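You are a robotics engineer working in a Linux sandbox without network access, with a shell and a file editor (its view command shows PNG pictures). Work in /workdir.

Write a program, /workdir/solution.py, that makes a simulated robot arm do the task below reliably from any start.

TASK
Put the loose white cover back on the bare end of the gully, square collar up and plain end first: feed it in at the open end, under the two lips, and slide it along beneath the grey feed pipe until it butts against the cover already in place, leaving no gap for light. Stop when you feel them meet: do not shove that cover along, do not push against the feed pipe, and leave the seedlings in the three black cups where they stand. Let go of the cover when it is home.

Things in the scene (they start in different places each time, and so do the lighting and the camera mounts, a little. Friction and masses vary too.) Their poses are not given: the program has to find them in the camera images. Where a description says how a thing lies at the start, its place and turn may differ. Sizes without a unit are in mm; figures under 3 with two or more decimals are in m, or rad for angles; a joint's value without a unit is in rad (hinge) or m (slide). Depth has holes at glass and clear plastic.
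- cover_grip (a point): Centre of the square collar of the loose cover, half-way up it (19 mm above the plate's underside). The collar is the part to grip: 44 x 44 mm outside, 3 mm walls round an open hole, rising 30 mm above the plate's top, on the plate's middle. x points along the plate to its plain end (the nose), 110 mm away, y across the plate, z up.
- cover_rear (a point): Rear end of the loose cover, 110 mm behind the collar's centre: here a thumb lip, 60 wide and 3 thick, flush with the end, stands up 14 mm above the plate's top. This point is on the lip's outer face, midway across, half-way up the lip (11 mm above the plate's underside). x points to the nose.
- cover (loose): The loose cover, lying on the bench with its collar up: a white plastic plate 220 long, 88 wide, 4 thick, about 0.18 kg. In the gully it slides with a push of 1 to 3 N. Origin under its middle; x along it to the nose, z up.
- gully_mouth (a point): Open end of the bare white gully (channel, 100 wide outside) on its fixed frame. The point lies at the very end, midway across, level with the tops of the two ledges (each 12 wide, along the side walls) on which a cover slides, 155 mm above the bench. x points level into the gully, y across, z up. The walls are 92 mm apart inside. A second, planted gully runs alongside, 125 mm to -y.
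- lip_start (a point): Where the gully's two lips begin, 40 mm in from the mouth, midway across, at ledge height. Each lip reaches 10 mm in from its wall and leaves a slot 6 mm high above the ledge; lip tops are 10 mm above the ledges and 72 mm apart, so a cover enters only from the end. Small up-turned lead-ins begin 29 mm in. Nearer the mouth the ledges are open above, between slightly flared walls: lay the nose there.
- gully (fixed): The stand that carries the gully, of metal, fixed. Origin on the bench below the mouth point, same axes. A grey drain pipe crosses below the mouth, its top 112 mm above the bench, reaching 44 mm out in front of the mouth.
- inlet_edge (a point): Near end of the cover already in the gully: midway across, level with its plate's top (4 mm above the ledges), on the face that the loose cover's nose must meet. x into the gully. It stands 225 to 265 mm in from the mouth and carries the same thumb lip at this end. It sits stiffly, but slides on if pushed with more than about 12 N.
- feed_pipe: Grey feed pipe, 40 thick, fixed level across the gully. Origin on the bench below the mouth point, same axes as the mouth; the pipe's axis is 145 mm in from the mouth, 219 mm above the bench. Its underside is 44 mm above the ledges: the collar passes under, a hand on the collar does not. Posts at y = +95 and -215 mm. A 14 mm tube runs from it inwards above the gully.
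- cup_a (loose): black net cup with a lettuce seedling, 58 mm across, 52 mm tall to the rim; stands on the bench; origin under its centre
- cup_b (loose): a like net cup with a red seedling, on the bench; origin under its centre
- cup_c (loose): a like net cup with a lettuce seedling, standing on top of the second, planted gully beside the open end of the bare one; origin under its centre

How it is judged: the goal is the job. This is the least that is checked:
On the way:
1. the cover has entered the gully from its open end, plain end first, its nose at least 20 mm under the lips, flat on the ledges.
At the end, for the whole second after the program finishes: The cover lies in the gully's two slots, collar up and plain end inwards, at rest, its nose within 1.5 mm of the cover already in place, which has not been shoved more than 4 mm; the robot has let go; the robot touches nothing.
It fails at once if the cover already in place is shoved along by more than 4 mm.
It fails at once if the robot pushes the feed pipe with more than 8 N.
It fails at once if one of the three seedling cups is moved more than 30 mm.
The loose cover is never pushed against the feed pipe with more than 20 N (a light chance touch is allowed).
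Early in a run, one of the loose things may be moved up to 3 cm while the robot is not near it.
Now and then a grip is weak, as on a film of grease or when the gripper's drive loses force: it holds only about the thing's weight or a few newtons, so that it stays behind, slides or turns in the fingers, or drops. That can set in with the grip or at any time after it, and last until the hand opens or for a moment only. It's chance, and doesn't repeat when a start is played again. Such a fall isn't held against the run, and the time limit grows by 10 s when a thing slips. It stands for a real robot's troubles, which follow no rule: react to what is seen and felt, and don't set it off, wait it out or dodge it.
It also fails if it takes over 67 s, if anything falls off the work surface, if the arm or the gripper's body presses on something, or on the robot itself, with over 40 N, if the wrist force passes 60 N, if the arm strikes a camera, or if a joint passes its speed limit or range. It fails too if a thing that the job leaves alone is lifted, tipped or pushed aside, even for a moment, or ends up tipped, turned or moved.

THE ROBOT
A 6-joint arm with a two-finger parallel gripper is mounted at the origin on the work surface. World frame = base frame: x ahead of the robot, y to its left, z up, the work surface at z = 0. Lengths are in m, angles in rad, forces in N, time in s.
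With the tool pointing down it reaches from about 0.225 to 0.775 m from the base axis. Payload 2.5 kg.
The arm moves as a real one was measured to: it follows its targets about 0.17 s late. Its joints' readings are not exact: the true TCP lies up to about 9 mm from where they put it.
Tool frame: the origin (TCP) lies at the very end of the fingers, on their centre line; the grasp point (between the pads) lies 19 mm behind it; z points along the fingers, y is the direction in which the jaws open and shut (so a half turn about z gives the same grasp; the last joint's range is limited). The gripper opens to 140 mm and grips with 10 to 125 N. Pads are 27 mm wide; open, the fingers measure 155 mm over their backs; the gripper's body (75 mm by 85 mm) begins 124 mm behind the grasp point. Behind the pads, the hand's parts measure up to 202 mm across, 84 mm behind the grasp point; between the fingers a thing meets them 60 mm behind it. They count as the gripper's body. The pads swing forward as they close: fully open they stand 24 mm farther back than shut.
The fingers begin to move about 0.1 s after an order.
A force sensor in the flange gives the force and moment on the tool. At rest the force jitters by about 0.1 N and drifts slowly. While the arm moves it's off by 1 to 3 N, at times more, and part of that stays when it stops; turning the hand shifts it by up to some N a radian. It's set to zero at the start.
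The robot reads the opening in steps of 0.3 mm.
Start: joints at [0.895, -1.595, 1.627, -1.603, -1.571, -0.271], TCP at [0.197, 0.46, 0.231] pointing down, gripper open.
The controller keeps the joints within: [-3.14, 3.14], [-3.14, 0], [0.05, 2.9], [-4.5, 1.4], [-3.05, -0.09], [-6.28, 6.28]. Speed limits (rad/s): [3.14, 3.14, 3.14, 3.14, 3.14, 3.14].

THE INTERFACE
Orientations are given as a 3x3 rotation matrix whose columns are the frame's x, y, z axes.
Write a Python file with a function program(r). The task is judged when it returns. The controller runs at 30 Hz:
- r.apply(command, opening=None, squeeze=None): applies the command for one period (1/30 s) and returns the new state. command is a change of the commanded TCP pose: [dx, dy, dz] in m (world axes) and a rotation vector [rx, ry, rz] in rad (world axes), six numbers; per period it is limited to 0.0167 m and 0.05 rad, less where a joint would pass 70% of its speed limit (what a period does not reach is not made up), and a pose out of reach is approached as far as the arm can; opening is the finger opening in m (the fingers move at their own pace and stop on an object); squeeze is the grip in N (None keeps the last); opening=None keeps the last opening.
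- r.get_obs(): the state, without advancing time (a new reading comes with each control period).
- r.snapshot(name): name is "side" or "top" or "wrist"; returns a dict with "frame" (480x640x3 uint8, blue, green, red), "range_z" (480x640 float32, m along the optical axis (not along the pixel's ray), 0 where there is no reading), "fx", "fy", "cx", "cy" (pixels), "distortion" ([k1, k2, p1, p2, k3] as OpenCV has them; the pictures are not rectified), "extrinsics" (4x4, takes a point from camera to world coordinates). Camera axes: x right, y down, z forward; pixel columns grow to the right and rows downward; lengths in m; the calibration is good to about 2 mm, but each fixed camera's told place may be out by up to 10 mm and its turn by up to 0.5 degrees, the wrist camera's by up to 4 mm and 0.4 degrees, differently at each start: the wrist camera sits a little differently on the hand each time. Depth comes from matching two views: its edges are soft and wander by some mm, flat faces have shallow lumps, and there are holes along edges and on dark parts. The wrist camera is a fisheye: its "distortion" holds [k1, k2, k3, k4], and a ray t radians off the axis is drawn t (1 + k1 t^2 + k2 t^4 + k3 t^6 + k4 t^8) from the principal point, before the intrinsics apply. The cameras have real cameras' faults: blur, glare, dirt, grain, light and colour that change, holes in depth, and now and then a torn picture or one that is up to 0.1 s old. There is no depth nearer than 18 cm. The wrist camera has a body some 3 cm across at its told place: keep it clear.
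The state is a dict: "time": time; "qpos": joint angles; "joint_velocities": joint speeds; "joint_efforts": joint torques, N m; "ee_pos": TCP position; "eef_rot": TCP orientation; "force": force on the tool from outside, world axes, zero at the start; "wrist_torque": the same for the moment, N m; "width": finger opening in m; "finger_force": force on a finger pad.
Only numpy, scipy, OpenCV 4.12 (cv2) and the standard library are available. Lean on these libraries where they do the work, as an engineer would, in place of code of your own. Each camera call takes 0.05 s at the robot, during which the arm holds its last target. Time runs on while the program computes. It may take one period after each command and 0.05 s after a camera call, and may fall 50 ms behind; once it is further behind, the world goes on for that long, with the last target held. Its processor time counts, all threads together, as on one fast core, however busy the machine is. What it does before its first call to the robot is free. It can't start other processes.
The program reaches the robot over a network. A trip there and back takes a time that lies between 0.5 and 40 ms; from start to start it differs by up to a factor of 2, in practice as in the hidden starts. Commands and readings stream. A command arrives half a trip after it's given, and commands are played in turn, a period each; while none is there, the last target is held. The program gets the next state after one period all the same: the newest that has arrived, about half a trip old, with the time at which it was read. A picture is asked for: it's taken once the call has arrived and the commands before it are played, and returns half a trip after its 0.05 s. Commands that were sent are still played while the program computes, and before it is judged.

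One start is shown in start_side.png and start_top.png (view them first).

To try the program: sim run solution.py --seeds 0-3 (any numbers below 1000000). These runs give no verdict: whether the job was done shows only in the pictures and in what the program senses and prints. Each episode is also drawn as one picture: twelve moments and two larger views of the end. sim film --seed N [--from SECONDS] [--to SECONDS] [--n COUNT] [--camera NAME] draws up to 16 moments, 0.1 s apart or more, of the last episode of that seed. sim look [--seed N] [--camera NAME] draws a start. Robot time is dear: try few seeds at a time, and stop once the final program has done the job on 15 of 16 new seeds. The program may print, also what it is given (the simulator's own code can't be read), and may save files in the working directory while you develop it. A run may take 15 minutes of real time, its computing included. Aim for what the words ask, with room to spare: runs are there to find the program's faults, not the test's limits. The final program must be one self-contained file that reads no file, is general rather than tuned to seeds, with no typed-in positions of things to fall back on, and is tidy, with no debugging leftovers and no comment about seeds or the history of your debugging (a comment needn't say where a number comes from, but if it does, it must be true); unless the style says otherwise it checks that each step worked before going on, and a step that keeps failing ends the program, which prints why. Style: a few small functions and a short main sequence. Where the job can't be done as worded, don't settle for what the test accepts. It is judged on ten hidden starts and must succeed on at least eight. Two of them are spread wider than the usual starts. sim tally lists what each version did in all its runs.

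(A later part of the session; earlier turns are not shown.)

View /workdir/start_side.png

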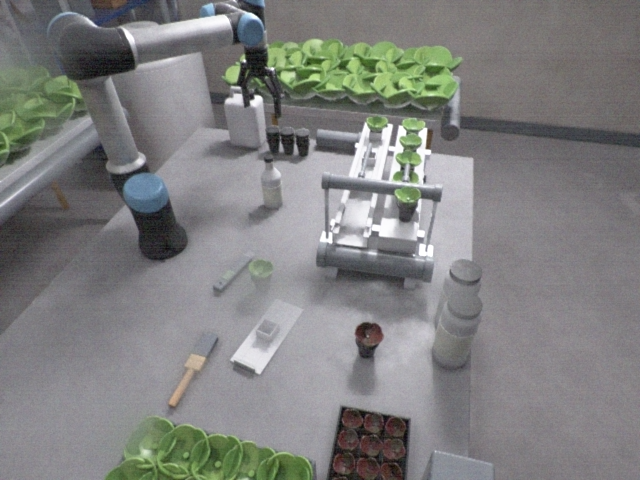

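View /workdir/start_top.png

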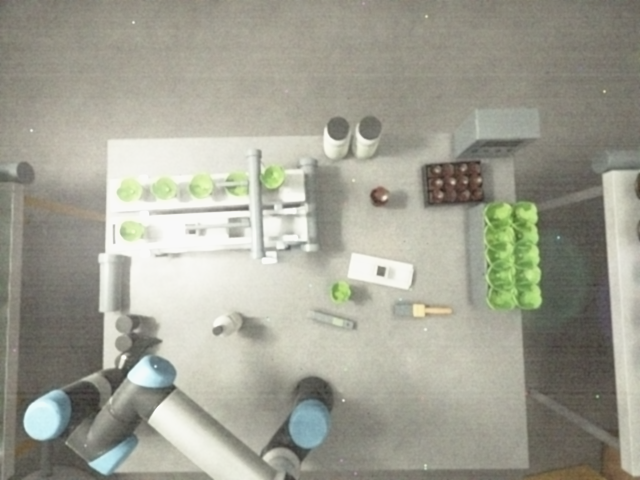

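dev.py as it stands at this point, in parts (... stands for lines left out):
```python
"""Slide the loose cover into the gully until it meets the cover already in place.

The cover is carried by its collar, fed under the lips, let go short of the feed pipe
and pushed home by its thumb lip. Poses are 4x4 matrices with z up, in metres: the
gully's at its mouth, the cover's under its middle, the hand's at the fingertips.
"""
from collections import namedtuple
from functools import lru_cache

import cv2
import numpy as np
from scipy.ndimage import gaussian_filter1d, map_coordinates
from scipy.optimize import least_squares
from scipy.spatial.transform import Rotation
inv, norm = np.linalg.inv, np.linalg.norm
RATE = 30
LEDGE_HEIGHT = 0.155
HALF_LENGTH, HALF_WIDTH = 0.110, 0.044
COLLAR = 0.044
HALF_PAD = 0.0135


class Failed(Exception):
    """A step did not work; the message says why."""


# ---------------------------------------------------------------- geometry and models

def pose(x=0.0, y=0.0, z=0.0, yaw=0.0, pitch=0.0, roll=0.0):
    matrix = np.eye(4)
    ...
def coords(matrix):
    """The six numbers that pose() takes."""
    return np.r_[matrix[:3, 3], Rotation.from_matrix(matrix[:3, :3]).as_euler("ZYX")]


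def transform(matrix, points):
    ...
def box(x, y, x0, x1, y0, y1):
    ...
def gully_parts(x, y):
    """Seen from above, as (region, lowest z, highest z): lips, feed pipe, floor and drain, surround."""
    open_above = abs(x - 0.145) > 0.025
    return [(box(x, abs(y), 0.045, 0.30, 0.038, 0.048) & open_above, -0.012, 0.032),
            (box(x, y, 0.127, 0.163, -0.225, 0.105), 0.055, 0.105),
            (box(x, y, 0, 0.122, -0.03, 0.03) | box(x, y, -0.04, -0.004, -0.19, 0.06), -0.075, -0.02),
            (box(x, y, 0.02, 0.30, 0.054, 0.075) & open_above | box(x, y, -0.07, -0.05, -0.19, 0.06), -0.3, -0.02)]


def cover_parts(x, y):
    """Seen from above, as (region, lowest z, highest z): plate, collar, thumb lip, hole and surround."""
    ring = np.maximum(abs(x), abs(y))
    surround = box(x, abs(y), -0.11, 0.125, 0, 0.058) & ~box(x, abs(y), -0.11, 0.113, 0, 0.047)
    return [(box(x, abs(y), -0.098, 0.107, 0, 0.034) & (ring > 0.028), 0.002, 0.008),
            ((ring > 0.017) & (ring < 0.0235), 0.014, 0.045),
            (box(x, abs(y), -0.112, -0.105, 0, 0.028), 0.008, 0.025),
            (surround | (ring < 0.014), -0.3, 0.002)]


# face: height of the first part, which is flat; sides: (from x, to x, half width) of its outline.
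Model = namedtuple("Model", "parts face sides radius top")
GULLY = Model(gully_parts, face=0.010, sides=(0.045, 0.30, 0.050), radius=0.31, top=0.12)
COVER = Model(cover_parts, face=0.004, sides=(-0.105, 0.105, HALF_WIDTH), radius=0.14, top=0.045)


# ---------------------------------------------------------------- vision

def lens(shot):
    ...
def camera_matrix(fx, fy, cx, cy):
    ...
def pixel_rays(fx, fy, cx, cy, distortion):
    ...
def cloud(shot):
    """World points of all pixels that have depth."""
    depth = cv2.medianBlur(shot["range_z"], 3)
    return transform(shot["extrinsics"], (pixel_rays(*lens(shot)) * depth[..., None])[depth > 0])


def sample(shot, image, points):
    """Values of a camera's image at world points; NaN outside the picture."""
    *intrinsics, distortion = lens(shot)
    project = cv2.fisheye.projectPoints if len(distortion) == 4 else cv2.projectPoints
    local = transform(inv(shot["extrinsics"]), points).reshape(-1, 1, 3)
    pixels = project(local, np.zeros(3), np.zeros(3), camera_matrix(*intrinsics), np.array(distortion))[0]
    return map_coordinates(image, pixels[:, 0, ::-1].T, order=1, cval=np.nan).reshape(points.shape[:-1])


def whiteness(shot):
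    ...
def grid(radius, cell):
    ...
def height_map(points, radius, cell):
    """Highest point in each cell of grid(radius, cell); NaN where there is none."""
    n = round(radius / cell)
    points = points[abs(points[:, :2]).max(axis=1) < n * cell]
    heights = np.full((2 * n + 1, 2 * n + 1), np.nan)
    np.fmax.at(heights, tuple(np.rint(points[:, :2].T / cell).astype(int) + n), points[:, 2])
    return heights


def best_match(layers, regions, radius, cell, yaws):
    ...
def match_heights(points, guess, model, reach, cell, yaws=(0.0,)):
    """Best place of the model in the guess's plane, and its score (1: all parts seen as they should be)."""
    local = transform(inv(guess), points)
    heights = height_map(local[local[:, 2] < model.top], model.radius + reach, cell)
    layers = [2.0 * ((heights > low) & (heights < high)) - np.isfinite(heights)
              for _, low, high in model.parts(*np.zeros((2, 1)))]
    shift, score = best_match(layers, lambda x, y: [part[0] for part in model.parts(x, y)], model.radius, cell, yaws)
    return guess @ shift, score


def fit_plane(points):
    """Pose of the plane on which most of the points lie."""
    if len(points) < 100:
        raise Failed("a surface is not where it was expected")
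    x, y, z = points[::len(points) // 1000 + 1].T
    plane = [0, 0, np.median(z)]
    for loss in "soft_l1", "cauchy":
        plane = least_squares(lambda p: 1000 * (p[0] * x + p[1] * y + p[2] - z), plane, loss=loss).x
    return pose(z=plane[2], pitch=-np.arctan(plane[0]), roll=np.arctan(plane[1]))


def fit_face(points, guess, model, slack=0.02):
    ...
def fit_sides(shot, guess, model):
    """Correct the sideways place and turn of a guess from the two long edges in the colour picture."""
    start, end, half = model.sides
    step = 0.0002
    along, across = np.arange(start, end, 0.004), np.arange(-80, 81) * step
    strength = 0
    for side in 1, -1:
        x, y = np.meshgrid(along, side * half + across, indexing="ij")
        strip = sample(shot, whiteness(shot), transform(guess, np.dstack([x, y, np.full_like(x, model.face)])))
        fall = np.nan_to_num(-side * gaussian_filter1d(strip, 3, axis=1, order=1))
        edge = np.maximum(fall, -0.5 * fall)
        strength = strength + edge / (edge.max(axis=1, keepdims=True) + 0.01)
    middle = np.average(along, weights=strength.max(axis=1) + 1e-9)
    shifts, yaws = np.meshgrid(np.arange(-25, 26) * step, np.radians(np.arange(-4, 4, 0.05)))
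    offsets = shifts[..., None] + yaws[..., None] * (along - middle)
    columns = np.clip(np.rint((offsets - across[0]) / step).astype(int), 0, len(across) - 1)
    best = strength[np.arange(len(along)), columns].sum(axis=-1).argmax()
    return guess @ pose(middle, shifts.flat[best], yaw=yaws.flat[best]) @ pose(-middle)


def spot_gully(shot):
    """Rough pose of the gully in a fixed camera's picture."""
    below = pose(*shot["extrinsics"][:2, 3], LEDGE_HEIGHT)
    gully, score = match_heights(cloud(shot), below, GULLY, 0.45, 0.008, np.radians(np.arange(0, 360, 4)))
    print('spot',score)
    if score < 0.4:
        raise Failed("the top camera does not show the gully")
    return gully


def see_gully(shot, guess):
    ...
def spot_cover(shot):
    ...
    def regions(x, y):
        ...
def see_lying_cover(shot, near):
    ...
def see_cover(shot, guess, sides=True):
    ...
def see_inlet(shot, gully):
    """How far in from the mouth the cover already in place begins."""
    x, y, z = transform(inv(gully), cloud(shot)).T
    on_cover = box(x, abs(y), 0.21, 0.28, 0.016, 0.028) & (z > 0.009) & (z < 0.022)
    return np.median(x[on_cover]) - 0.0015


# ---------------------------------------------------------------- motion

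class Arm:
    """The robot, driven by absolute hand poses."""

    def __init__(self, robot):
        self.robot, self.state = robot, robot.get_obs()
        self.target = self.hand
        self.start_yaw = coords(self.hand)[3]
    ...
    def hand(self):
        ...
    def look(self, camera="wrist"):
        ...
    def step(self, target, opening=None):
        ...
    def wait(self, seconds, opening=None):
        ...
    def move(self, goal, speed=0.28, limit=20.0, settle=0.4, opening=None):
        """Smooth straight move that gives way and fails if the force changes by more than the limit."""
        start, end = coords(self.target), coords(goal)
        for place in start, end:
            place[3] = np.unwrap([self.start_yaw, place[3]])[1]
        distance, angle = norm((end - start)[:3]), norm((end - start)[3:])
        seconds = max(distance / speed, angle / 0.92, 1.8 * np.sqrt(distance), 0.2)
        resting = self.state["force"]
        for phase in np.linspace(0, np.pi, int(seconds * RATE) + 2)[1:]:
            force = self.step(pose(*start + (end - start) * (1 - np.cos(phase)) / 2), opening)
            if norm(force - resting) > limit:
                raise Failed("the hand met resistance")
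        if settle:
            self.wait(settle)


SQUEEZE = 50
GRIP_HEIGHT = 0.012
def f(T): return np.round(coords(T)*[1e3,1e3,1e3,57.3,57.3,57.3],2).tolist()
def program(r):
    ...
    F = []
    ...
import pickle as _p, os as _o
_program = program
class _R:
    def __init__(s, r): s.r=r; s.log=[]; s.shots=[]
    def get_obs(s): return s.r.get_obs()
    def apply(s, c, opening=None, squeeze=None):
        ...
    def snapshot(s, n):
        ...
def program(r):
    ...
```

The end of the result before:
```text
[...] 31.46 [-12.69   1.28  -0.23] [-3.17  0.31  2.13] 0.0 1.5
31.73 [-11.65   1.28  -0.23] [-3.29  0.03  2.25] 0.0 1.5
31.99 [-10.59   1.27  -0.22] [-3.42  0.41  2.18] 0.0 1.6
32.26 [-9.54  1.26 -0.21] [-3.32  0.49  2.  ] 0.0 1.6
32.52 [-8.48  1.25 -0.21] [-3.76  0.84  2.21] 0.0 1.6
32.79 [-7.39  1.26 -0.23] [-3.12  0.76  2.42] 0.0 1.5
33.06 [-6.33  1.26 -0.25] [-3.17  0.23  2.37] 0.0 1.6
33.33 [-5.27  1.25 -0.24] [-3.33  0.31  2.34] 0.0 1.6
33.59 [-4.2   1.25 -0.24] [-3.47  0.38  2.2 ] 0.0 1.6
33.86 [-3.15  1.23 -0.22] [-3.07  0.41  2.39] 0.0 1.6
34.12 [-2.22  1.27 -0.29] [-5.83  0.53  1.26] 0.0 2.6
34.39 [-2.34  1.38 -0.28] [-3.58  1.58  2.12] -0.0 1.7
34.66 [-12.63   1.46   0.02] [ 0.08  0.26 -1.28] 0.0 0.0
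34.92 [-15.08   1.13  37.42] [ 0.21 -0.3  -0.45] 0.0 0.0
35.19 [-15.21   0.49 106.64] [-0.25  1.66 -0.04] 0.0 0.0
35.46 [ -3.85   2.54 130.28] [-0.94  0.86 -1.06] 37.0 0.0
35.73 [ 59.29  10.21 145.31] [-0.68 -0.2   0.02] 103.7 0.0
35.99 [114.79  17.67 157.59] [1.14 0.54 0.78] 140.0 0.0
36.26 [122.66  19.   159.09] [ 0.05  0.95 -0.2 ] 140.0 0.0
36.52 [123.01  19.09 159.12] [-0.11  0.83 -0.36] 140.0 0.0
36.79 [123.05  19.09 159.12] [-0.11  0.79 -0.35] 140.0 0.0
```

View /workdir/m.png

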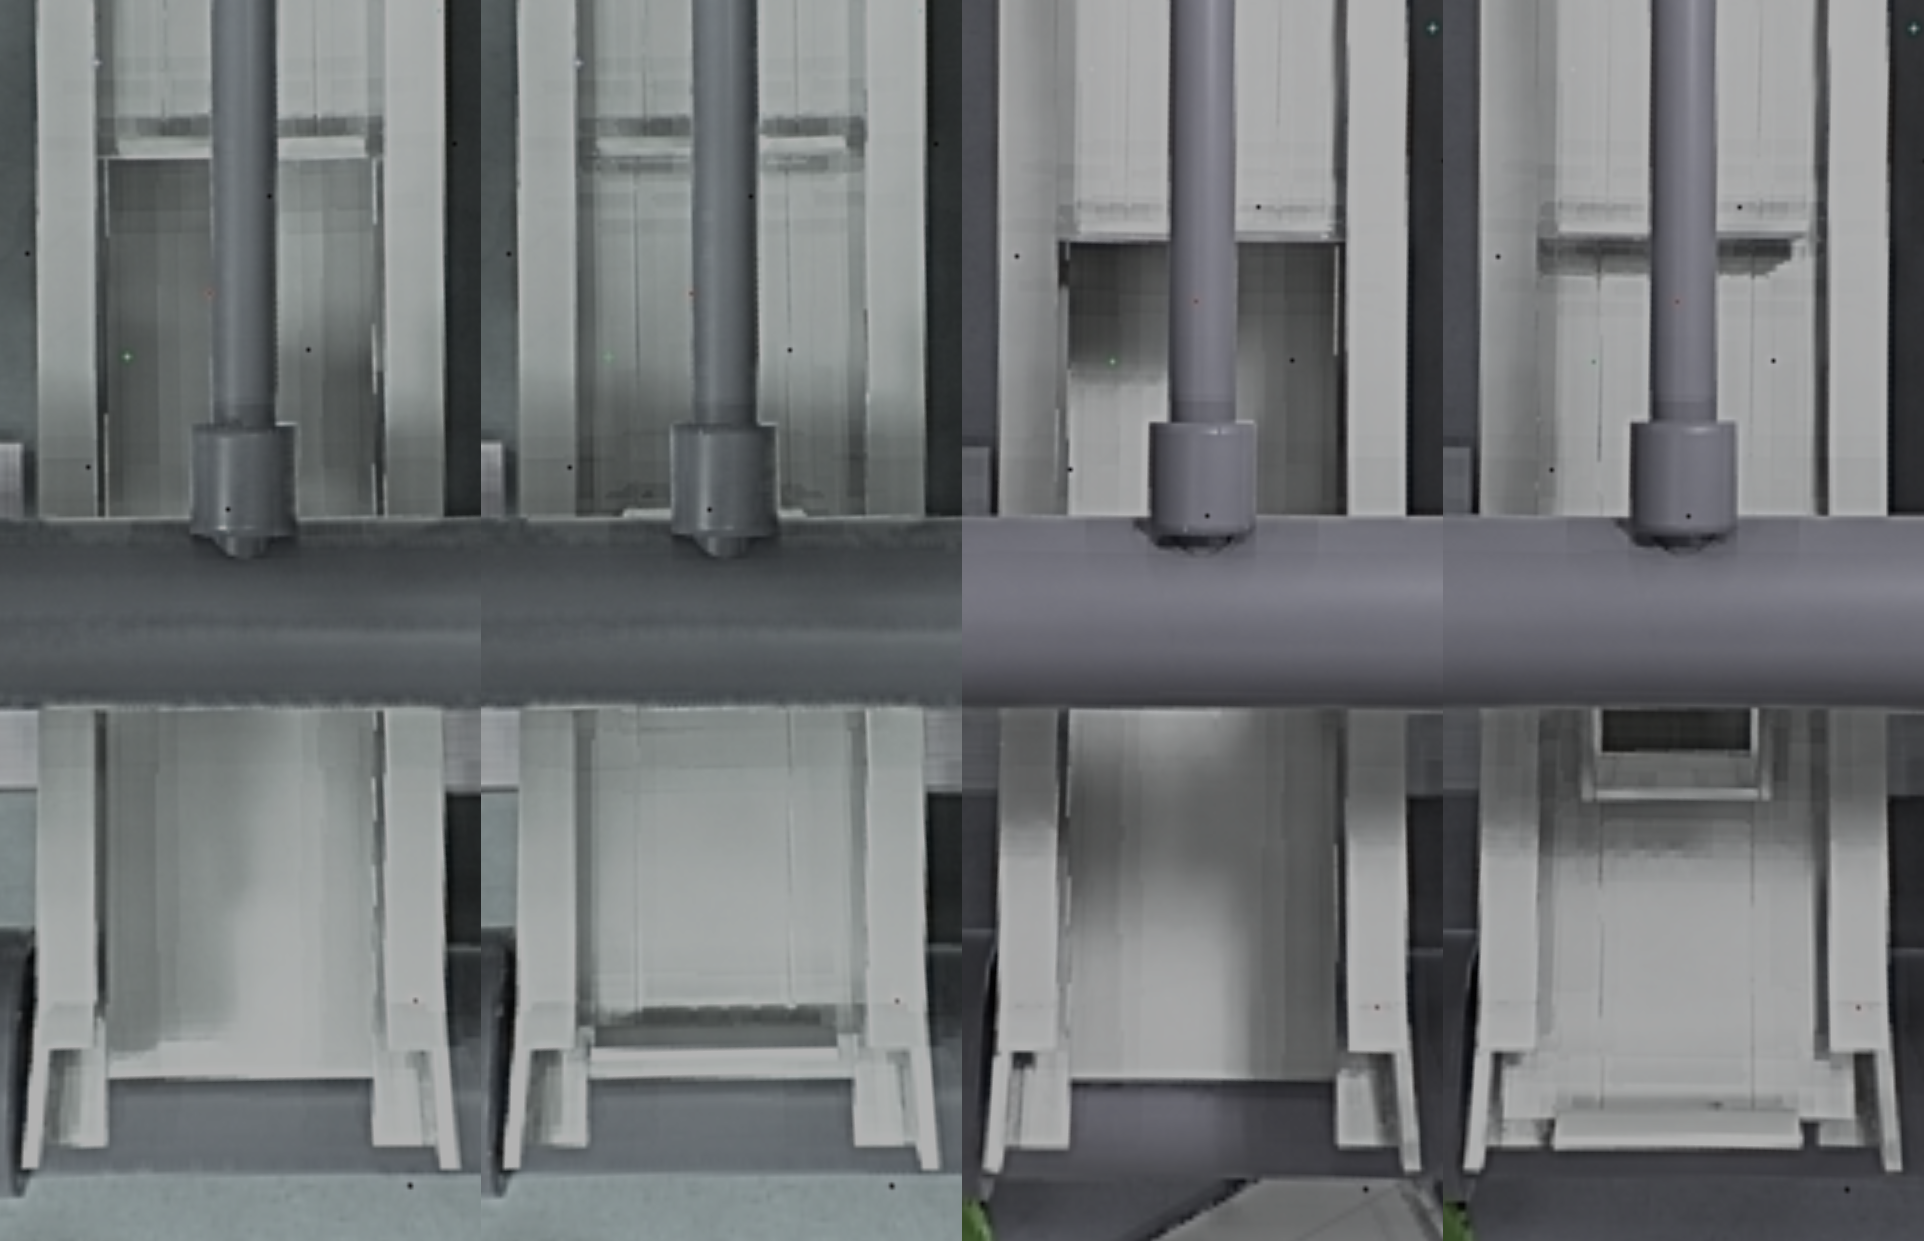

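```bash
cd /workdir; cat > solution.py <<'E'
"""Slide the loose cover into the gully until it meets the cover already in place.

The cover is carried by its collar, fed under the lips, let go short of the feed pipe
and pushed home by its thumb lip. Poses are 4x4 matrices with z up, in metres: the
gully's at its mouth, the cover's under its middle, the hand's at the fingertips.
"""
from collections import namedtuple
from functools import lru_cache

import cv2
import numpy as np
from scipy import ndimage
from scipy.optimize import least_squares
from scipy.spatial.transform import Rotation

inv, norm = np.linalg.inv, np.linalg.norm

RATE = 30
LEDGE_HEIGHT = 0.155
HALF_LENGTH, HALF_WIDTH = 0.110, 0.044  # of the cover's plate
HALF_PAD = 0.0135
SQUEEZE = 50
OPEN = 0.070
GRIP_HEIGHT = 0.012     # fingertips above the cover's underside
CARRY_HEIGHT = 0.210    # cover above the bench
TRAVEL_HEIGHT = 0.280   # empty hand above the bench
SLOT_MIDDLE = 0.001     # cover above the ledges while it is fed in
RELEASE_DEPTH = 0.180   # nose in from the mouth with the hand still well short of the pipe
CREEP_ZONE, CREEP_SPEED = 0.012, 0.004
CONTACT_RISE = 4.0      # N over the sliding friction that tells that the covers have met
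TRIES = 4


class Failed(Exception):
    """A step did not work; the message says why."""


def require(condition, reason):
    if not condition:
        raise Failed(reason)


def retry(step, *args):
    for _ in range(TRIES - 1):
        try:
            return step(*args)
        except Failed as reason:
            print(f"{step.__name__}: {reason}; trying again")
    return step(*args)


# ---------------------------------------------------------------- geometry and models

def pose(x=0.0, y=0.0, z=0.0, yaw=0.0, pitch=0.0, roll=0.0):
    matrix = np.eye(4)
    matrix[:3, :3] = Rotation.from_euler("ZYX", [yaw, pitch, roll]).as_matrix()
    matrix[:3, 3] = x, y, z
    return matrix


def coords(matrix):
    """The six numbers that pose() takes."""
    return np.r_[matrix[:3, 3], Rotation.from_matrix(matrix[:3, :3]).as_euler("ZYX")]


def at_height(matrix, z):
    return pose(z=z - matrix[2, 3]) @ matrix


def transform(matrix, points):
    return points @ matrix[:3, :3].T + matrix[:3, 3]


def box(x, y, x0, x1, y0, y1):
    return (x >= x0) & (x <= x1) & (y >= y0) & (y <= y1)


def grid(radius, cell):
    n = round(radius / cell)
    return np.mgrid[-n:n + 1, -n:n + 1] * cell


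def gully_parts(x, y):
    """Seen from above, as (region, lowest z, highest z): lips, feed pipe, floor and drain, surround."""
    off_pipe = abs(x - 0.145) > 0.025
    return [(box(x, abs(y), 0.045, 0.30, 0.038, 0.048) & off_pipe, -0.012, 0.032),
            (box(x, y, 0.127, 0.163, -0.225, 0.105), 0.055, 0.105),
            (box(x, y, 0, 0.122, -0.03, 0.03) | box(x, y, -0.04, -0.004, -0.19, 0.06), -0.075, -0.02),
            (box(x, y, 0.02, 0.30, 0.054, 0.075) & off_pipe | box(x, y, -0.07, -0.05, -0.19, 0.06), -0.3, -0.02)]


def cover_parts(x, y):
    """Seen from above, as (region, lowest z, highest z): plate, collar, thumb lip, hole and surround."""
    ring = np.maximum(abs(x), abs(y))
    surround = box(x, abs(y), -0.11, 0.125, 0, 0.058) & ~box(x, abs(y), -0.11, 0.113, 0, 0.047)
    return [(box(x, abs(y), -0.098, 0.107, 0, 0.034) & (ring > 0.028), 0.002, 0.008),
            ((ring > 0.017) & (ring < 0.0235), 0.014, 0.045),
            (box(x, abs(y), -0.112, -0.105, 0, 0.028), 0.008, 0.025),
            (surround | (ring < 0.014), -0.3, 0.002)]


# face: height of the first part, which is flat; sides: (from x, to x, half width) of its
# outline; radius and top: bounds of all the parts.
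Model = namedtuple("Model", "parts face sides radius top")
GULLY = Model(gully_parts, face=0.010, sides=(0.045, 0.30, 0.050), radius=0.31, top=0.12)
COVER = Model(cover_parts, face=0.004, sides=(-0.105, 0.105, HALF_WIDTH), radius=0.14, top=0.045)


# ---------------------------------------------------------------- cameras and model fitting

def lens(shot):
    return shot["fx"], shot["fy"], shot["cx"], shot["cy"], tuple(shot["distortion"])


def camera_matrix(fx, fy, cx, cy):
    return np.array([[fx, 0, cx], [0, fy, cy], [0, 0, 1]])


@lru_cache
def pixel_rays(fx, fy, cx, cy, distortion):
    pixels = np.dstack(np.meshgrid(np.arange(640.0), np.arange(480.0))).reshape(-1, 1, 2)
    undistort = cv2.fisheye.undistortPoints if len(distortion) == 4 else cv2.undistortPoints
    rays = undistort(pixels, camera_matrix(fx, fy, cx, cy), np.array(distortion))
    return np.dstack([rays.reshape(480, 640, 2), np.ones((480, 640))])


def cloud(shot):
    """World points of all pixels that have depth."""
    depth = cv2.medianBlur(shot["range_z"], 3)
    return transform(shot["extrinsics"], (pixel_rays(*lens(shot)) * depth[..., None])[depth > 0])


def sample(shot, image, points):
    """Values of a camera's image at world points; NaN outside the picture."""
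    *intrinsics, distortion = lens(shot)
    project = cv2.fisheye.projectPoints if len(distortion) == 4 else cv2.projectPoints
    local = transform(inv(shot["extrinsics"]), points).reshape(-1, 1, 3)
    pixels = project(local, np.zeros(3), np.zeros(3), camera_matrix(*intrinsics), np.array(distortion))[0]
    return ndimage.map_coordinates(image, pixels[:, 0, ::-1].T, order=1, cval=np.nan).reshape(points.shape[:-1])


def whiteness(shot):
    return np.log(shot["frame"].min(axis=2) + np.float32(10))


def height_map(points, radius, cell):
    """Highest point in each cell of grid(radius, cell); NaN where there is none."""
    n = round(radius / cell)
    points = points[(abs(points[:, 0]) < n * cell) & (abs(points[:, 1]) < n * cell)]
    heights = np.full((2 * n + 1, 2 * n + 1), np.nan)
    np.fmax.at(heights, tuple(np.rint(points[:, :2].T / cell).astype(int) + n), points[:, 2])
    return heights


def best_match(layers, regions, radius, cell, degrees):
    """Shift and turn of regions(x, y) that gives each the highest mean on its own layer, and that mean."""
    image, (x, y), found = np.dstack(layers).astype(np.float32), grid(radius, cell), []
    for yaw in np.radians(degrees):
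        masks = np.dstack(regions(x * np.cos(yaw) + y * np.sin(yaw), y * np.cos(yaw) - x * np.sin(yaw)))
        scores = cv2.matchTemplate(image, np.float32(masks / masks.sum(axis=(0, 1))), cv2.TM_CCORR)
        _, score, _, peak = cv2.minMaxLoc(scores)
        found.append((score / len(layers), *(np.array(peak[::-1]) - len(scores) // 2) * cell, 0, yaw))
    score, *place = max(found)
    return pose(*place), score


def match_heights(points, guess, model, reach, cell, degrees=(0,)):
    """Best place of the model in the guess's plane, and its score (1: all parts seen as they should be)."""
    local = transform(inv(guess), points)
    heights = height_map(local[local[:, 2] < model.top], model.radius + reach, cell)
    layers = [2.0 * ((heights > low) & (heights < high)) - np.isfinite(heights)
              for _, low, high in model.parts(*np.zeros((2, 1)))]
    shift, score = best_match(layers, lambda x, y: [part[0] for part in model.parts(x, y)],
                              model.radius, cell, degrees)
    return guess @ shift, score


def fit_plane(points):
    """Pose of the plane on which most of the points lie."""
    require(len(points) > 100, "a surface is not where it was expected")
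    x, y, z = points[::len(points) // 1000 + 1].T
    middle_x, middle_y, height = np.median(points, axis=0)
    terms, plane = np.c_[x - middle_x, y - middle_y, np.ones_like(x)], [0, 0, height]
    for loss in "soft_l1", "cauchy":
        plane = least_squares(lambda p: 1000 * (terms @ p - z), plane, loss=loss).x
    pitch = -np.arctan(plane[0])
    return pose(middle_x, middle_y, plane[2], 0, pitch, np.arctan(plane[1] * np.cos(pitch)))


def fit_face(points, guess, model):
    """Correct the height and tilt of a guess from the depth of the model's flat face."""
    local = transform(inv(guess), points[::3])
    local = local[abs(local[:, 2] - model.face) < 0.02]
    face = fit_plane(local[model.parts(local[:, 0], local[:, 1])[0][0]])
    return guess @ face @ pose(-face[0, 3], -face[1, 3], -model.face)


def fit_sides(shot, guess, model):
    """Correct the sideways place and turn of a guess from the two long edges in the colour picture."""
    start, end, half = model.sides
    step, white, strength = 0.0002, whiteness(shot), 0
    along, across = np.arange(start, end, 0.004), np.arange(-80, 81) * step
    for side in 1, -1:
        x, y = np.meshgrid(along, side * half + across, indexing="ij")
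        strip = sample(shot, white, transform(guess, np.dstack([x, y, np.full_like(x, model.face)])))
        fall = np.nan_to_num(-side * ndimage.gaussian_filter1d(strip, 3, axis=1, order=1))
        edge = np.maximum(fall, -0.5 * fall)
        strength = strength + edge / (edge.max(axis=1, keepdims=True) + 0.01)
    middle = np.average(along, weights=strength.max(axis=1) + 1e-9)
    shifts, yaws = np.meshgrid(np.arange(-25, 26) * step, np.radians(np.arange(-4, 4, 0.05)))
    offsets = shifts[..., None] + yaws[..., None] * (along - middle)
    columns = np.clip(np.rint((offsets - across[0]) / step).astype(int), 0, len(across) - 1)
    best = strength[np.arange(len(along)), columns].sum(axis=-1).argmax()
    return guess @ pose(middle, shifts.flat[best], yaw=yaws.flat[best]) @ pose(-middle)


# ---------------------------------------------------------------- finding things

def spot_gully(shot):
    """Rough pose of the gully in the top camera's picture."""
    below = pose(*shot["extrinsics"][:2, 3], LEDGE_HEIGHT)
    gully, score = match_heights(cloud(shot), below, GULLY, 0.45, 0.008, range(0, 360, 4))
    require(score > 0.4, "the top camera does not show the gully")
    return gully


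def see_gully(shot, guess):
    points = cloud(shot)
    gully, score = match_heights(points, guess, GULLY, 0.03, 0.002, range(-5, 6))
    require(score > 0.4, "the wrist camera does not show the gully")
    return fit_face(points, fit_sides(shot, fit_face(points, gully, GULLY), GULLY), GULLY)


def see_thumb_lip(shot, gully, start, end):
    """How far in from the mouth the outer face of a cover's thumb lip stands, between start and end."""
    x, y, z = transform(inv(gully), cloud(shot)).T
    lip = box(x, abs(y), start, end, 0.016, 0.028) & (z > 0.009) & (z < 0.022)
    require(lip.sum() > 15, "a cover's thumb lip is not in sight")
    return np.median(x[lip]) - 0.0015


def spot_cover(shot):
    """Rough place of the likeliest white plate on the bench in a fixed camera's picture."""
    def regions(x, y):
        plate = box(abs(x), abs(y), 0, HALF_LENGTH, 0, HALF_WIDTH)
        border = box(abs(x), abs(y), 0, HALF_LENGTH + 0.015, 0, HALF_WIDTH + 0.015)
        return [plate & (abs(x) > 0.03), border & ~plate]

    cell = 0.006
    x, y = grid(0.9, cell)
    bench = np.dstack([x, y, np.zeros_like(x)])
    depth = sample(shot, cv2.medianBlur(shot["range_z"], 5), bench)
    bare = abs(depth - transform(inv(shot["extrinsics"]), bench)[..., 2]) < 0.04
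    white = sample(shot, whiteness(shot), bench)
    white = np.where(bare, white, np.median(white[bare]))
    bright = (bare & (x > 0.1)) * np.clip(white - cv2.medianBlur(np.uint8(white * 40), 41) / 40, 0, 0.25)
    return best_match([bright, -bright], regions, COVER.radius, cell, range(0, 180, 6))[0]


def resting_planes(points, near):
    """Planes in which the cover may lie: the bench, then raised flat patches, largest first."""
    origin, radius, cell = pose(*near[:2, 3]), 0.3, 0.004
    heights = height_map(transform(inv(origin), points), radius, cell)
    cells = np.dstack([*grid(radius, cell), heights])
    local = transform(inv(origin), points[::7])
    bench = fit_plane(local[(abs(local[:, 2]) < 0.025) & (norm(local, axis=1) < radius)])
    yield origin @ bench @ pose(*-bench[:2, 3])
    bumps = abs(heights - ndimage.convolve(heights, np.full((3, 3), 1 / 9)))
    patches, _ = ndimage.label(ndimage.binary_opening((bumps < 0.0008) & (heights > bench[2, 3] + 0.006)))
    sizes = np.bincount(patches.ravel())[1:]
    for patch in np.argsort(-sizes)[:min(5, (sizes > 100).sum())]:
        yield origin @ fit_plane(cells[patches == patch + 1]) @ pose(z=-COVER.face)


def see_lying_cover(shot, near):
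    """Pose of the cover lying collar up somewhere around a place, or None."""
    points = cloud(shot)
    for plane in resting_planes(points, near):
        cover, score = match_heights(points, plane, COVER, 0.18, 0.003, range(0, 360, 5))
        if score > 0.5:
            return fit_sides(shot, fit_face(points, cover, COVER), COVER)
    return None


def see_cover(shot, guess):
    """Pose of the cover from depth alone, given a close guess."""
    points = cloud(shot)
    cover, score = match_heights(points, fit_face(points, guess, COVER), COVER, 0.04, 0.001)
    require(score > 0.2, "the cover is not where it was expected")
    return fit_face(points, cover, COVER)


def way_out(shot, cover):
    """Least shift of the lying cover that takes it out from under whatever overhangs it."""
    points = cloud(shot)
    points = points[norm(points - shot["extrinsics"][:3, 3], axis=1) > 0.27]  # not the fingers
    cell, radius = 0.004, 0.2
    (x, y), heights = grid(radius, cell), height_map(transform(inv(cover), points), radius, cell)
    tall = ndimage.binary_opening(heights > COVER.top)
    blocked = ndimage.maximum_filter(tall, [2 * round(half / cell) + 3 for half in (HALF_LENGTH, HALF_WIDTH)])
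    best = (np.hypot(x, y) + 0.09 * blocked).argmin()
    return pose(x.flat[best], y.flat[best])


# ---------------------------------------------------------------- the robot

class Arm:
    """The robot, driven by absolute hand poses."""

    def __init__(self, robot):
        self.robot, self.state = robot, robot.get_obs()
        self.target = self.hand
        self.start_yaw = coords(self.hand)[3]

    @property
    def hand(self):
        matrix = pose(*self.state["ee_pos"])
        matrix[:3, :3] = self.state["eef_rot"] @ np.diag([1, -1, -1])
        return matrix

    @property
    def holding(self):
        """Whether the fingers stand about as far apart as the collar is wide."""
        return 0.036 < self.state["width"] < 0.052

    def look(self, camera="wrist"):
        return self.robot.snapshot(camera)

    def step(self, target, opening=None):
        """One control period; returns the force on the hand."""
        turn = Rotation.from_matrix(target[:3, :3] @ self.target[:3, :3].T).as_rotvec()
        self.state = self.robot.apply(np.r_[target[:3, 3] - self.target[:3, 3], turn], opening, SQUEEZE)
        self.target = target
        return self.state["force"]

    def wait(self, seconds, opening=None):
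        for _ in range(round(seconds * RATE)):
            self.step(self.target, opening)
        if norm((self.target - self.hand)[:3, 3]) > 0.004:  # the controller dropped part of a move
            self.target = self.hand

    def path(self, goal, speed):
        """Smooth straight path that keeps the hand within half a turn of its start."""
        start, end = coords(self.target), coords(goal)
        for place in start, end:
            place[3] = np.unwrap([self.start_yaw, place[3]])[1]
        distance, angle = norm((end - start)[:3]), norm((end - start)[3:])
        seconds = max(distance / speed, angle / 0.92, 1.8 * np.sqrt(distance))
        phases = np.linspace(0, np.pi, int(seconds * RATE) + 2)
        return [pose(*start + (end - start) * (1 - np.cos(phase)) / 2) for phase in phases]

    def reach(self, goal, speed=0.28, limit=15.0, settle=True, opening=None):
        """Move to the goal, or back off and return False if the force changes by more than the limit."""
        path, resting, carrying = self.path(goal, speed), self.state["force"], self.holding
        for index, target in enumerate(path):
            if norm(self.step(target, opening) - resting) > limit:
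                for earlier in path[:index][::-1][:10]:
                    self.step(earlier)
                self.wait(0.4)
                return False
            if carrying and not self.holding:
                self.wait(0.4)
                raise Failed("the cover slipped out of the fingers")
        if settle:
            self.wait(0.4)
        return True

    def move(self, goal, **how):
        require(self.reach(goal, **how), "the hand met resistance")

    def rise(self, height):
        if self.target[2, 3] < height:
            self.move(at_height(self.target, height), limit=30, settle=False)


# ---------------------------------------------------------------- the job

def look_along(arm, gully):
    """Wrist picture from above the feed pipe, showing the gully from its mouth to the other cover."""
    arm.rise(TRAVEL_HEIGHT + 0.02)
    arm.move(gully @ pose(0.12, 0.016, 0.165), opening=0.14)
    return arm.look()


def survey_gully(arm):
    """The gully's pose, and how far in from its mouth the cover in place begins."""
    rough = spot_gully(arm.look("top"))
    overview = look_along(arm, rough)
    from_above = see_gully(overview, rough)
    inlet = see_thumb_lip(overview, from_above, 0.21, 0.285)
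    arm.move(from_above @ pose(-0.04, 0, 0.05), opening=OPEN)
    shot = arm.look()
    gully = fit_sides(shot, fit_face(cloud(shot), from_above, GULLY), GULLY)
    change = coords(inv(from_above) @ gully)
    require(norm(change[:3]) < 0.005 and norm(change[3:]) < 0.02, "two views of the gully disagree")
    return gully, inlet


def likely_places(arm, gully):
    yield spot_cover(arm.look("side"))
    yield gully @ pose(-0.15)
    yield spot_cover(arm.look("top"))
    yield gully @ pose(-0.38)


def find_cover(arm, gully, near):
    """Look down on likely places until the cover is seen; returns its pose and its way out."""
    arm.rise(TRAVEL_HEIGHT - 0.03)
    for place in chain([near], likely_places(arm, gully)):
        arm.move(pose(*place[:2, 3], TRAVEL_HEIGHT, coords(gully)[3]) @ pose(-0.08), opening=OPEN)
        shot = arm.look()
        cover = see_lying_cover(shot, place)
        if cover is not None:
            return cover, way_out(shot, cover)
    raise Failed("the cover is nowhere to be seen lying collar up")


def see_grip(arm, expected, shift, turn):
    """Pose of the cover in the hand; fails if two pictures show it farther than this from the expected one."""
    for _ in range(2):
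        shot = arm.look()
        grip = inv(arm.hand) @ fit_sides(shot, see_cover(shot, arm.hand @ expected), COVER)
        slip = coords(inv(expected) @ grip)
        if norm(slip[:3]) < shift and norm(slip[3:]) < turn:
            return grip
    raise Failed("the cover has slipped in the fingers")


def pick_up(arm, cover, clear):
    """Grip the collar and raise the cover a little, to the pose clear; returns its pose in the hand."""
    require(cover[2, 2] > 0.7, "the cover lies too steeply to be gripped")
    arm.move(cover @ pose(z=0.22), settle=False)
    arm.move(cover @ pose(z=0.07))
    shot = arm.look()
    cover = fit_sides(shot, see_cover(shot, cover), COVER)
    arm.move(cover @ pose(z=GRIP_HEIGHT), speed=0.07, limit=10)
    arm.wait(0.5, opening=0)
    require(arm.holding, "the fingers missed the collar")
    grip = see_grip(arm, pose(z=-GRIP_HEIGHT), 0.012, 0.1)
    arm.move(arm.target @ pose(z=0.004), settle=False)
    arm.move(arm.target @ clear @ pose(z=0.008), speed=0.08)
    return see_grip(arm, grip, 0.004, 0.04)


def nose_at(gully, grip, depth, height=SLOT_MIDDLE):
    """Hand pose that holds the cover in line with the gully, its nose this far in from the mouth."""
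    return gully @ pose(depth - HALF_LENGTH, 0, height) @ inv(grip)


def feed_in(arm, gully, grip):
    """Carry the cover to the mouth, lay its nose on the ledges and feed it under the lips."""
    arm.move(at_height(arm.target, CARRY_HEIGHT + GRIP_HEIGHT), speed=0.2, settle=False)
    arm.move(nose_at(gully, grip, -0.05, CARRY_HEIGHT - LEDGE_HEIGHT))
    grip = see_grip(arm, grip, 0.005, 0.05)
    arm.move(nose_at(gully, grip, 0.016, 0.02), speed=0.12, settle=False)
    arm.move(nose_at(gully, grip, 0.016), speed=0.035, limit=10)
    see_grip(arm, grip, 0.006, 0.05)
    for depth in 0.042, 0.072:
        arm.move(nose_at(gully, grip, depth), speed=0.04, limit=12)
        see_grip(arm, grip, 0.014, 0.1)
    return grip


def put_down(arm, gully, place):
    """Draw a held cover back from the mouth, lower it onto a place until it lands, and let go."""
    with suppress(Failed):
        if arm.holding and norm((arm.target - place)[:2, 3]) > 0.02:
            back = min(0, -0.16 - (inv(gully) @ arm.target)[0, 3])
            arm.reach(pose(*back * gully[:3, 0]) @ arm.target, speed=0.1, settle=False)
            arm.rise(CARRY_HEIGHT)
            arm.move(at_height(place, CARRY_HEIGHT), settle=False)
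        if arm.holding and (arm.target[2, 3] < place[2, 3] + 0.07 or arm.reach(place @ pose(z=0.07), settle=False)):
            arm.reach(place @ pose(z=GRIP_HEIGHT), speed=0.05, limit=7)
    arm.wait(0.5, opening=OPEN)


def start_cover(arm, gully, near):
    """Fetch the cover and get its nose under the lips, gripping it anew after a slip or a jam."""
    for _ in range(TRIES):
        cover, clear = find_cover(arm, gully, near)
        try:
            return feed_in(arm, gully, pick_up(arm, cover, clear))
        except Failed as reason:
            print(f"start_cover: {reason}; letting go")
            put_down(arm, gully, cover @ clear)
            near = arm.hand
    raise Failed("the cover could not be brought under the lips")


def slide_and_release(arm, gully, grip):
    """Slide the cover on as far as the hand may go, and let go. The lips hold it if it stops sooner."""
    with suppress(Failed):
        arm.reach(nose_at(gully, grip, RELEASE_DEPTH), speed=0.07)
    arm.wait(0.4, opening=0.056)
    require(arm.state["width"] > 0.05, "the fingers did not open")
    arm.rise(gully[2, 3] + 0.065)


def creep_to_contact(arm, gully, start, resting):
    """Push slowly until the force climbs above the sliding friction, then ease off."""
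    pushes = []
    for x in np.arange(start, start + 2 * CREEP_ZONE, CREEP_SPEED / RATE):
        pushes.append((resting - arm.step(gully @ pose(x))) @ gully[:3, 0])
        if min(pushes[-2:]) > np.clip(np.median(pushes), 1.5, 4.5) + CONTACT_RISE:
            arm.step(gully @ pose(x - 0.002))
            return True
    return False


def push_home(arm, gully, inlet):
    """Push the cover by its thumb lip with shut fingers until it meets the other, and check the joint."""
    arm.rise(gully[2, 3] + 0.065)
    arm.move(gully @ pose(-0.07, 0, 0.1), opening=OPEN)
    cover, score = match_heights(cloud(arm.look()), gully @ pose(0.05), COVER, 0.11, 0.001)
    require(score > 0.15, "the cover is not to be seen in the gully")
    behind = (inv(gully) @ cover)[0, 3] - HALF_LENGTH - HALF_PAD - CREEP_ZONE
    creep_from = inlet - 2 * HALF_LENGTH - HALF_PAD - CREEP_ZONE
    arm.move(gully @ pose(behind, 0, 0.05), speed=0.1, settle=False, opening=0)
    arm.move(gully @ pose(behind), speed=0.07, limit=8)
    resting = arm.state["force"]
    met = (arm.reach(gully @ pose(creep_from), speed=0.04, limit=12, settle=False)
           and creep_to_contact(arm, gully, creep_from, resting))
    arm.move(arm.target @ pose(-0.012), limit=20, settle=False)
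    require(met, "the covers were not felt to meet")
    shot = look_along(arm, gully)
    gap = see_thumb_lip(shot, gully, 0.21, 0.285) - see_thumb_lip(shot, gully, -0.03, 0.07) - 2 * HALF_LENGTH
    require(gap < 0.003, f"a gap of {1000 * gap:.0f} mm is left")
    return gap


def program(r):
    arm = Arm(r)
    try:
        near = spot_cover(arm.look("top"))
        gully, inlet = retry(survey_gully, arm)
        grip = start_cover(arm, gully, near)
        slide_and_release(arm, gully, grip)
        gap = retry(push_home, arm, gully, inlet)
        print(f"The cover is home; the gap measures {1000 * gap:.1f} mm.")
    except Failed as reason:
        print(f"Stopped: {reason}.")
E
sed -i 's/^from functools import lru_cache/from contextlib import suppress\nfrom functools import lru_cache\nfrom itertools import chain/' solution.py
cat >> wrap.py <<'E'

def _f(T): return np.round(coords(T)*[1e3,1e3,1e3,57.3,57.3,57.3],1).tolist()
_mh=match_heights; _sc=[]
def match_heights(*a):
    v=_mh(*a); _sc.append(round(v[1],2)); return v
def _trace(name,fmt):
    fn=globals()[name]
    def w(arm,*a):
        try: v=fn(arm,*a)
        except Failed: print(' ',name,'FAILED',round(arm.state['time'],1),_sc); _sc.clear(); raise
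        print(' ',name,round(arm.state['time'],1),fmt(v,arm,a),_sc,'F',arm.state['force'].round(1).tolist(),round(arm.state['finger_force'])); _sc.clear(); return v
    w.__name__=name; globals()[name]=w
_trace('survey_gully',lambda v,*a:(_f(v[0]),round(float(v[1])*1e3,1)))
_trace('find_cover',lambda v,*a:(_f(v[0]),_f(v[1])[:2]))
_trace('see_grip',lambda v,*a:_f(v))
_trace('slide_and_release',lambda v,*a:'')
_trace('put_down',lambda v,*a:'')
_trace('creep_to_contact',lambda v,arm,a:(v,round(float((inv(a[0])@arm.target)[0,3]+.002-a[1]-CREEP_ZONE)*1e3,1)))
E
cat solution.py wrap.py > dev.py; sim run dev.py --seeds 5-10
```

```text
seed 5: ran (33.03 s, 2.15 s of it while the program computed)
  peaks (forces smoothed over 0.04 s; joint_speed as a share of its limit): {'wrist_N': 6.89, 'joint_speed': 0.47}
  printed:
      survey_gully 5.4 ([625.5, 18.7, 158.8, 86.8, 0.2, -0.8], 230.1) [0.92, 0.68] F [-0.4, -0.6, 0.2] 0
      find_cover 7.6 ([427.6, -229.6, 2.8, 44.9, 0.1, -0.6], [0.0, -12.0]) [0.93] F [-0.2, -0.4, 0.1] 0
      see_grip 12.0 [1.0, -1.0, -12.4, -0.1, 0.0, 0.2] [0.67, 0.49] F [0.4, 1.1, 4.8] 50
      see_grip 12.9 [1.0, -1.0, -12.5, -0.1, 0.0, 0.0] [0.51] F [0.8, 0.1, -1.5] 50
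      see_grip 15.3 [1.0, -1.2, -12.5, -0.0, -0.0, 0.2] [0.33] F [-0.7, -0.7, -2.0] 50
      see_grip 17.1 [1.0, -1.2, -12.5, -0.1, -0.0, 0.2] [0.36] F [-1.1, -1.0, -1.0] 50
      see_grip 18.3 [1.0, -1.0, -12.5, -0.2, -0.0, 0.1] [0.35] F [-1.1, -1.3, -1.6] 50
      see_grip 19.6 [1.0, -1.0, -12.5, -0.1, -0.0, 0.2] [0.34] F [-0.4, -1.3, -1.6] 50
      slide_and_release 22.6  [] F [-0.8, -1.0, 0.5] 0
      creep_to_contact 29.5 (True, -2.0) [0.35] F [-1.1, -7.8, 0.8] 3
    The cover is home; the gap measures -1.3 mm.
    log 6 t 31.6833
seed 6: ran (37.37 s, 2.1 s of it while the program computed)
  peaks (forces smoothed over 0.04 s; joint_speed as a share of its limit): {'wrist_N': 9.02, 'joint_speed': 0.48}
  printed:
      survey_gully 5.0 ([482.7, -4.7, 161.3, 88.8, 0.6, -0.4], 264.9) [0.89, 0.68] F [-2.1, 0.5, 0.4] 0
      find_cover 6.9 ([620.3, -199.0, 7.1, -36.7, -0.6, -0.3], [0.0, 0.0]) [0.93] F [-1.6, 0.8, 0.1] 0
      see_grip 12.9 [-0.0, -1.4, -12.4, 0.4, 0.1, -0.0] [0.72, 0.54] F [1.7, -6.6, 4.3] 51
      see_grip 13.7 [1.0, -1.4, -12.4, 0.3, 0.0, 0.0] [0.55] F [1.9, -7.2, -1.8] 51
      see_grip 17.7 [-0.0, -1.2, -12.4, 0.4, 0.0, -0.0] [0.37] F [-1.9, 0.5, -1.6] 51
      see_grip 19.5 [1.0, -1.0, -12.4, 0.2, 0.0, 0.0] [0.41] F [-1.5, 0.6, -0.7] 51
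      see_grip 20.7 [-0.0, -1.0, -12.4, 0.3, 0.0, 0.1] [0.39] F [-2.0, -0.3, -1.4] 51
      see_grip 22.0 [1.0, -1.0, -12.3, 0.4, 0.0, 0.0] [0.37] F [-1.7, 0.1, -1.7] 51
      slide_and_release 25.0  [] F [-1.3, 0.3, 0.1] 0
      creep_to_contact 33.9 (True, 2.7) [0.36] F [-2.2, -8.9, 3.4] 4
    The cover is home; the gap measures -0.9 mm.
    log 9 t 36.0083
seed 7: ran (36.2 s, 2.16 s of it while the program computed)
  peaks (forces smoothed over 0.04 s; joint_speed as a share of its limit): {'wrist_N': 8.05, 'joint_speed': 0.46}
  printed:
      survey_gully 5.3 ([560.3, -15.3, 159.7, 85.9, 0.5, -0.7], 239.9) [0.9, 0.68] F [-1.0, 0.6, 0.1] 0
      find_cover 7.4 ([558.1, -308.7, 4.9, -16.9, -0.7, -0.4], [0.0, 0.0]) [0.9] F [-0.4, 1.5, 0.2] 0
      see_grip 13.0 [1.0, 1.0, -12.4, 0.1, 0.0, -0.0] [0.72, 0.53] F [-1.6, -3.6, 4.4] 51
      see_grip 13.8 [1.0, 0.8, -12.3, 0.3, 0.0, -0.0] [0.52] F [-0.8, -3.5, -1.7] 51
      see_grip 17.4 [1.0, 0.8, -12.3, 0.1, 0.0, -0.1] [0.33] F [-0.6, 0.3, -0.9] 51
      see_grip 19.1 [1.0, 0.8, -12.3, 0.2, 0.0, 0.1] [0.38] F [-0.4, 0.3, -1.1] 51
      see_grip 20.4 [2.0, 0.8, -12.3, 0.2, 0.0, -0.1] [0.35] F [-0.3, 0.3, -1.3] 51
      see_grip 21.7 [1.0, 0.8, -12.4, 0.2, -0.0, 0.1] [0.35] F [-0.6, 0.1, -1.1] 51
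      slide_and_release 24.7  [] F [-1.3, 0.1, 0.5] 0
      creep_to_contact 32.7 (True, 1.5) [0.31] F [-1.6, -7.5, 1.9] 4
    The cover is home; the gap measures 1.1 mm.
    log 7 t 34.8083
seed 8: ran (35.92 s, 2.11 s of it while the program computed)
  peaks (forces smoothed over 0.04 s; joint_speed as a share of its limit): {'wrist_N': 9.46, 'joint_speed': 0.48}
  printed:
      survey_gully 5.1 ([473.4, -20.5, 159.4, 96.9, 0.5, -0.7], 261.4) [0.9, 0.66] F [3.0, -0.6, 0.3] 0
      find_cover 7.4 ([570.4, -357.9, 6.1, 26.0, -0.3, -1.0], [0.0, 0.0]) [0.9] F [2.8, -0.7, -0.2] 0
      see_grip 12.3 [1.0, 1.0, -12.5, -0.0, 0.0, -0.0] [0.7, 0.53] F [-2.6, 3.7, 3.3] 52
      see_grip 13.2 [-0.0, 1.0, -12.5, 0.0, 0.0, -0.0] [0.53] F [-2.2, 3.7, -3.3] 51
      see_grip 16.1 [1.0, 1.2, -12.4, -0.0, -0.0, -0.0] [0.34] F [3.1, -1.4, -2.8] 51
      see_grip 17.9 [1.0, 1.2, -12.4, -0.1, 0.0, -0.1] [0.39] F [2.8, -1.1, -2.0] 51
      see_grip 19.1 [1.0, 1.2, -12.4, -0.1, 0.0, -0.1] [0.36] F [3.0, -1.1, -2.4] 51
      see_grip 20.5 [1.0, 1.2, -12.4, 0.1, 0.0, 0.0] [0.36] F [2.8, -1.7, -2.3] 51
      slide_and_release 23.5  [] F [3.4, -1.2, 0.4] 0
      creep_to_contact 32.5 (True, 3.3) [0.35] F [4.4, -10.8, 1.2] 5
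    The cover is home; the gap measures -1.0 mm.
    log 8 t 34.5583
seed 9: ran (35.53 s, 2.1 s of it while the program computed)
  peaks (forces smoothed over 0.04 s; joint_speed as a share of its limit): {'wrist_N': 7.75, 'joint_speed': 0.47}
  printed:
      survey_gully 5.5 ([654.1, -14.3, 162.2, 96.9, 0.2, -0.6], 255.7) [0.93, 0.64] F [0.0, 1.7, -0.1] 0
      find_cover 7.4 ([540.1, -213.2, 7.3, 18.8, -0.4, -0.7], [-8.0, 0.0]) [0.91] F [0.1, 1.2, -0.7] 0
      see_grip 12.5 [-0.0, -1.8, -12.6, 0.2, 0.0, 0.0] [0.7, 0.53] F [-1.7, -1.7, 3.2] 51
      see_grip 13.4 [-0.0, -1.8, -12.6, 0.2, 0.0, 0.1] [0.54] F [-2.0, -2.0, -2.8] 50
      see_grip 16.5 [-0.0, -1.8, -12.6, 0.1, 0.0, -0.0] [0.36] F [-0.7, 1.5, -2.3] 50
      see_grip 18.3 [0.0, -1.8, -12.6, 0.3, -0.0, 0.0] [0.39] F [-0.1, 1.3, -2.1] 50
      see_grip 19.5 [0.0, -1.8, -12.6, 0.3, -0.0, 0.0] [0.37] F [0.4, 1.2, -2.9] 50
      see_grip 20.8 [0.0, -1.8, -12.6, 0.4, -0.0, -0.0] [0.37] F [0.2, 1.0, -2.7] 50
      slide_and_release 23.8  [] F [-0.3, 1.8, -0.6] 0
      creep_to_contact 32.1 (True, 1.3) [0.36] F [0.4, -6.0, 0.1] 4
    The cover is home; the gap measures -1.6 mm.
    log 10 t 34.1667
seed 10: ran (34.12 s, 2.05 s of it while the program computed)
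  peaks (forces smoothed over 0.04 s; joint_speed as a share of its limit): {'wrist_N': 9.23, 'joint_speed': 0.41}
  printed:
      survey_gully 5.3 ([543.9, -55.7, 156.6, 84.4, 0.3, -0.3], 248.0) [0.89, 0.67] F [-0.5, -0.5, 0.1] 0
      find_cover 7.3 ([464.9, -327.0, 1.4, 106.3, 0.6, 0.3], [0.0, 0.0]) [0.89] F [0.2, -0.5, 0.2] 0
      see_grip 11.4 [1.0, 2.6, -12.3, 0.3, -0.0, 0.0] [0.7, 0.51] F [0.2, -1.0, 4.7] 51
      see_grip 12.3 [0.0, 2.6, -12.4, 0.3, -0.0, 0.0] [0.52] F [-0.1, -2.0, -2.0] 50
      see_grip 14.6 [1.0, 2.8, -12.4, 0.1, -0.0, 0.1] [0.33] F [-0.2, -1.4, -1.5] 50
      see_grip 16.4 [1.0, 2.8, -12.4, 0.2, -0.0, 0.0] [0.37] F [-0.2, -0.7, -1.3] 50
      see_grip 17.6 [1.0, 2.8, -12.3, 0.2, 0.0, 0.1] [0.35] F [-0.5, -1.6, -1.7] 50
      see_grip 18.9 [1.0, 2.8, -12.4, 0.2, 0.0, 0.1] [0.36] F [-0.8, -1.2, -1.7] 50
      slide_and_release 21.9  [] F [-0.2, -1.9, 0.3] 0
      creep_to_contact 30.7 (True, 3.7) [0.35] F [-1.6, -8.4, 1.3] 4
    The cover is home; the gap measures -0.9 mm.
    log 11 t 32.7583
seed 5 drawn, picture: /workdir/pics/film_12_5.png
seed 6 drawn, picture: /workdir/pics/film_12_6.png
seed 7 drawn, picture: /workdir/pics/film_12_7.png
seed 8 drawn, picture: /workdir/pics/film_12_8.png
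seed 9 drawn, picture: /workdir/pics/film_12_9.png
seed 10 drawn, picture: /workdir/pics/film_12_10.png
6 run
```

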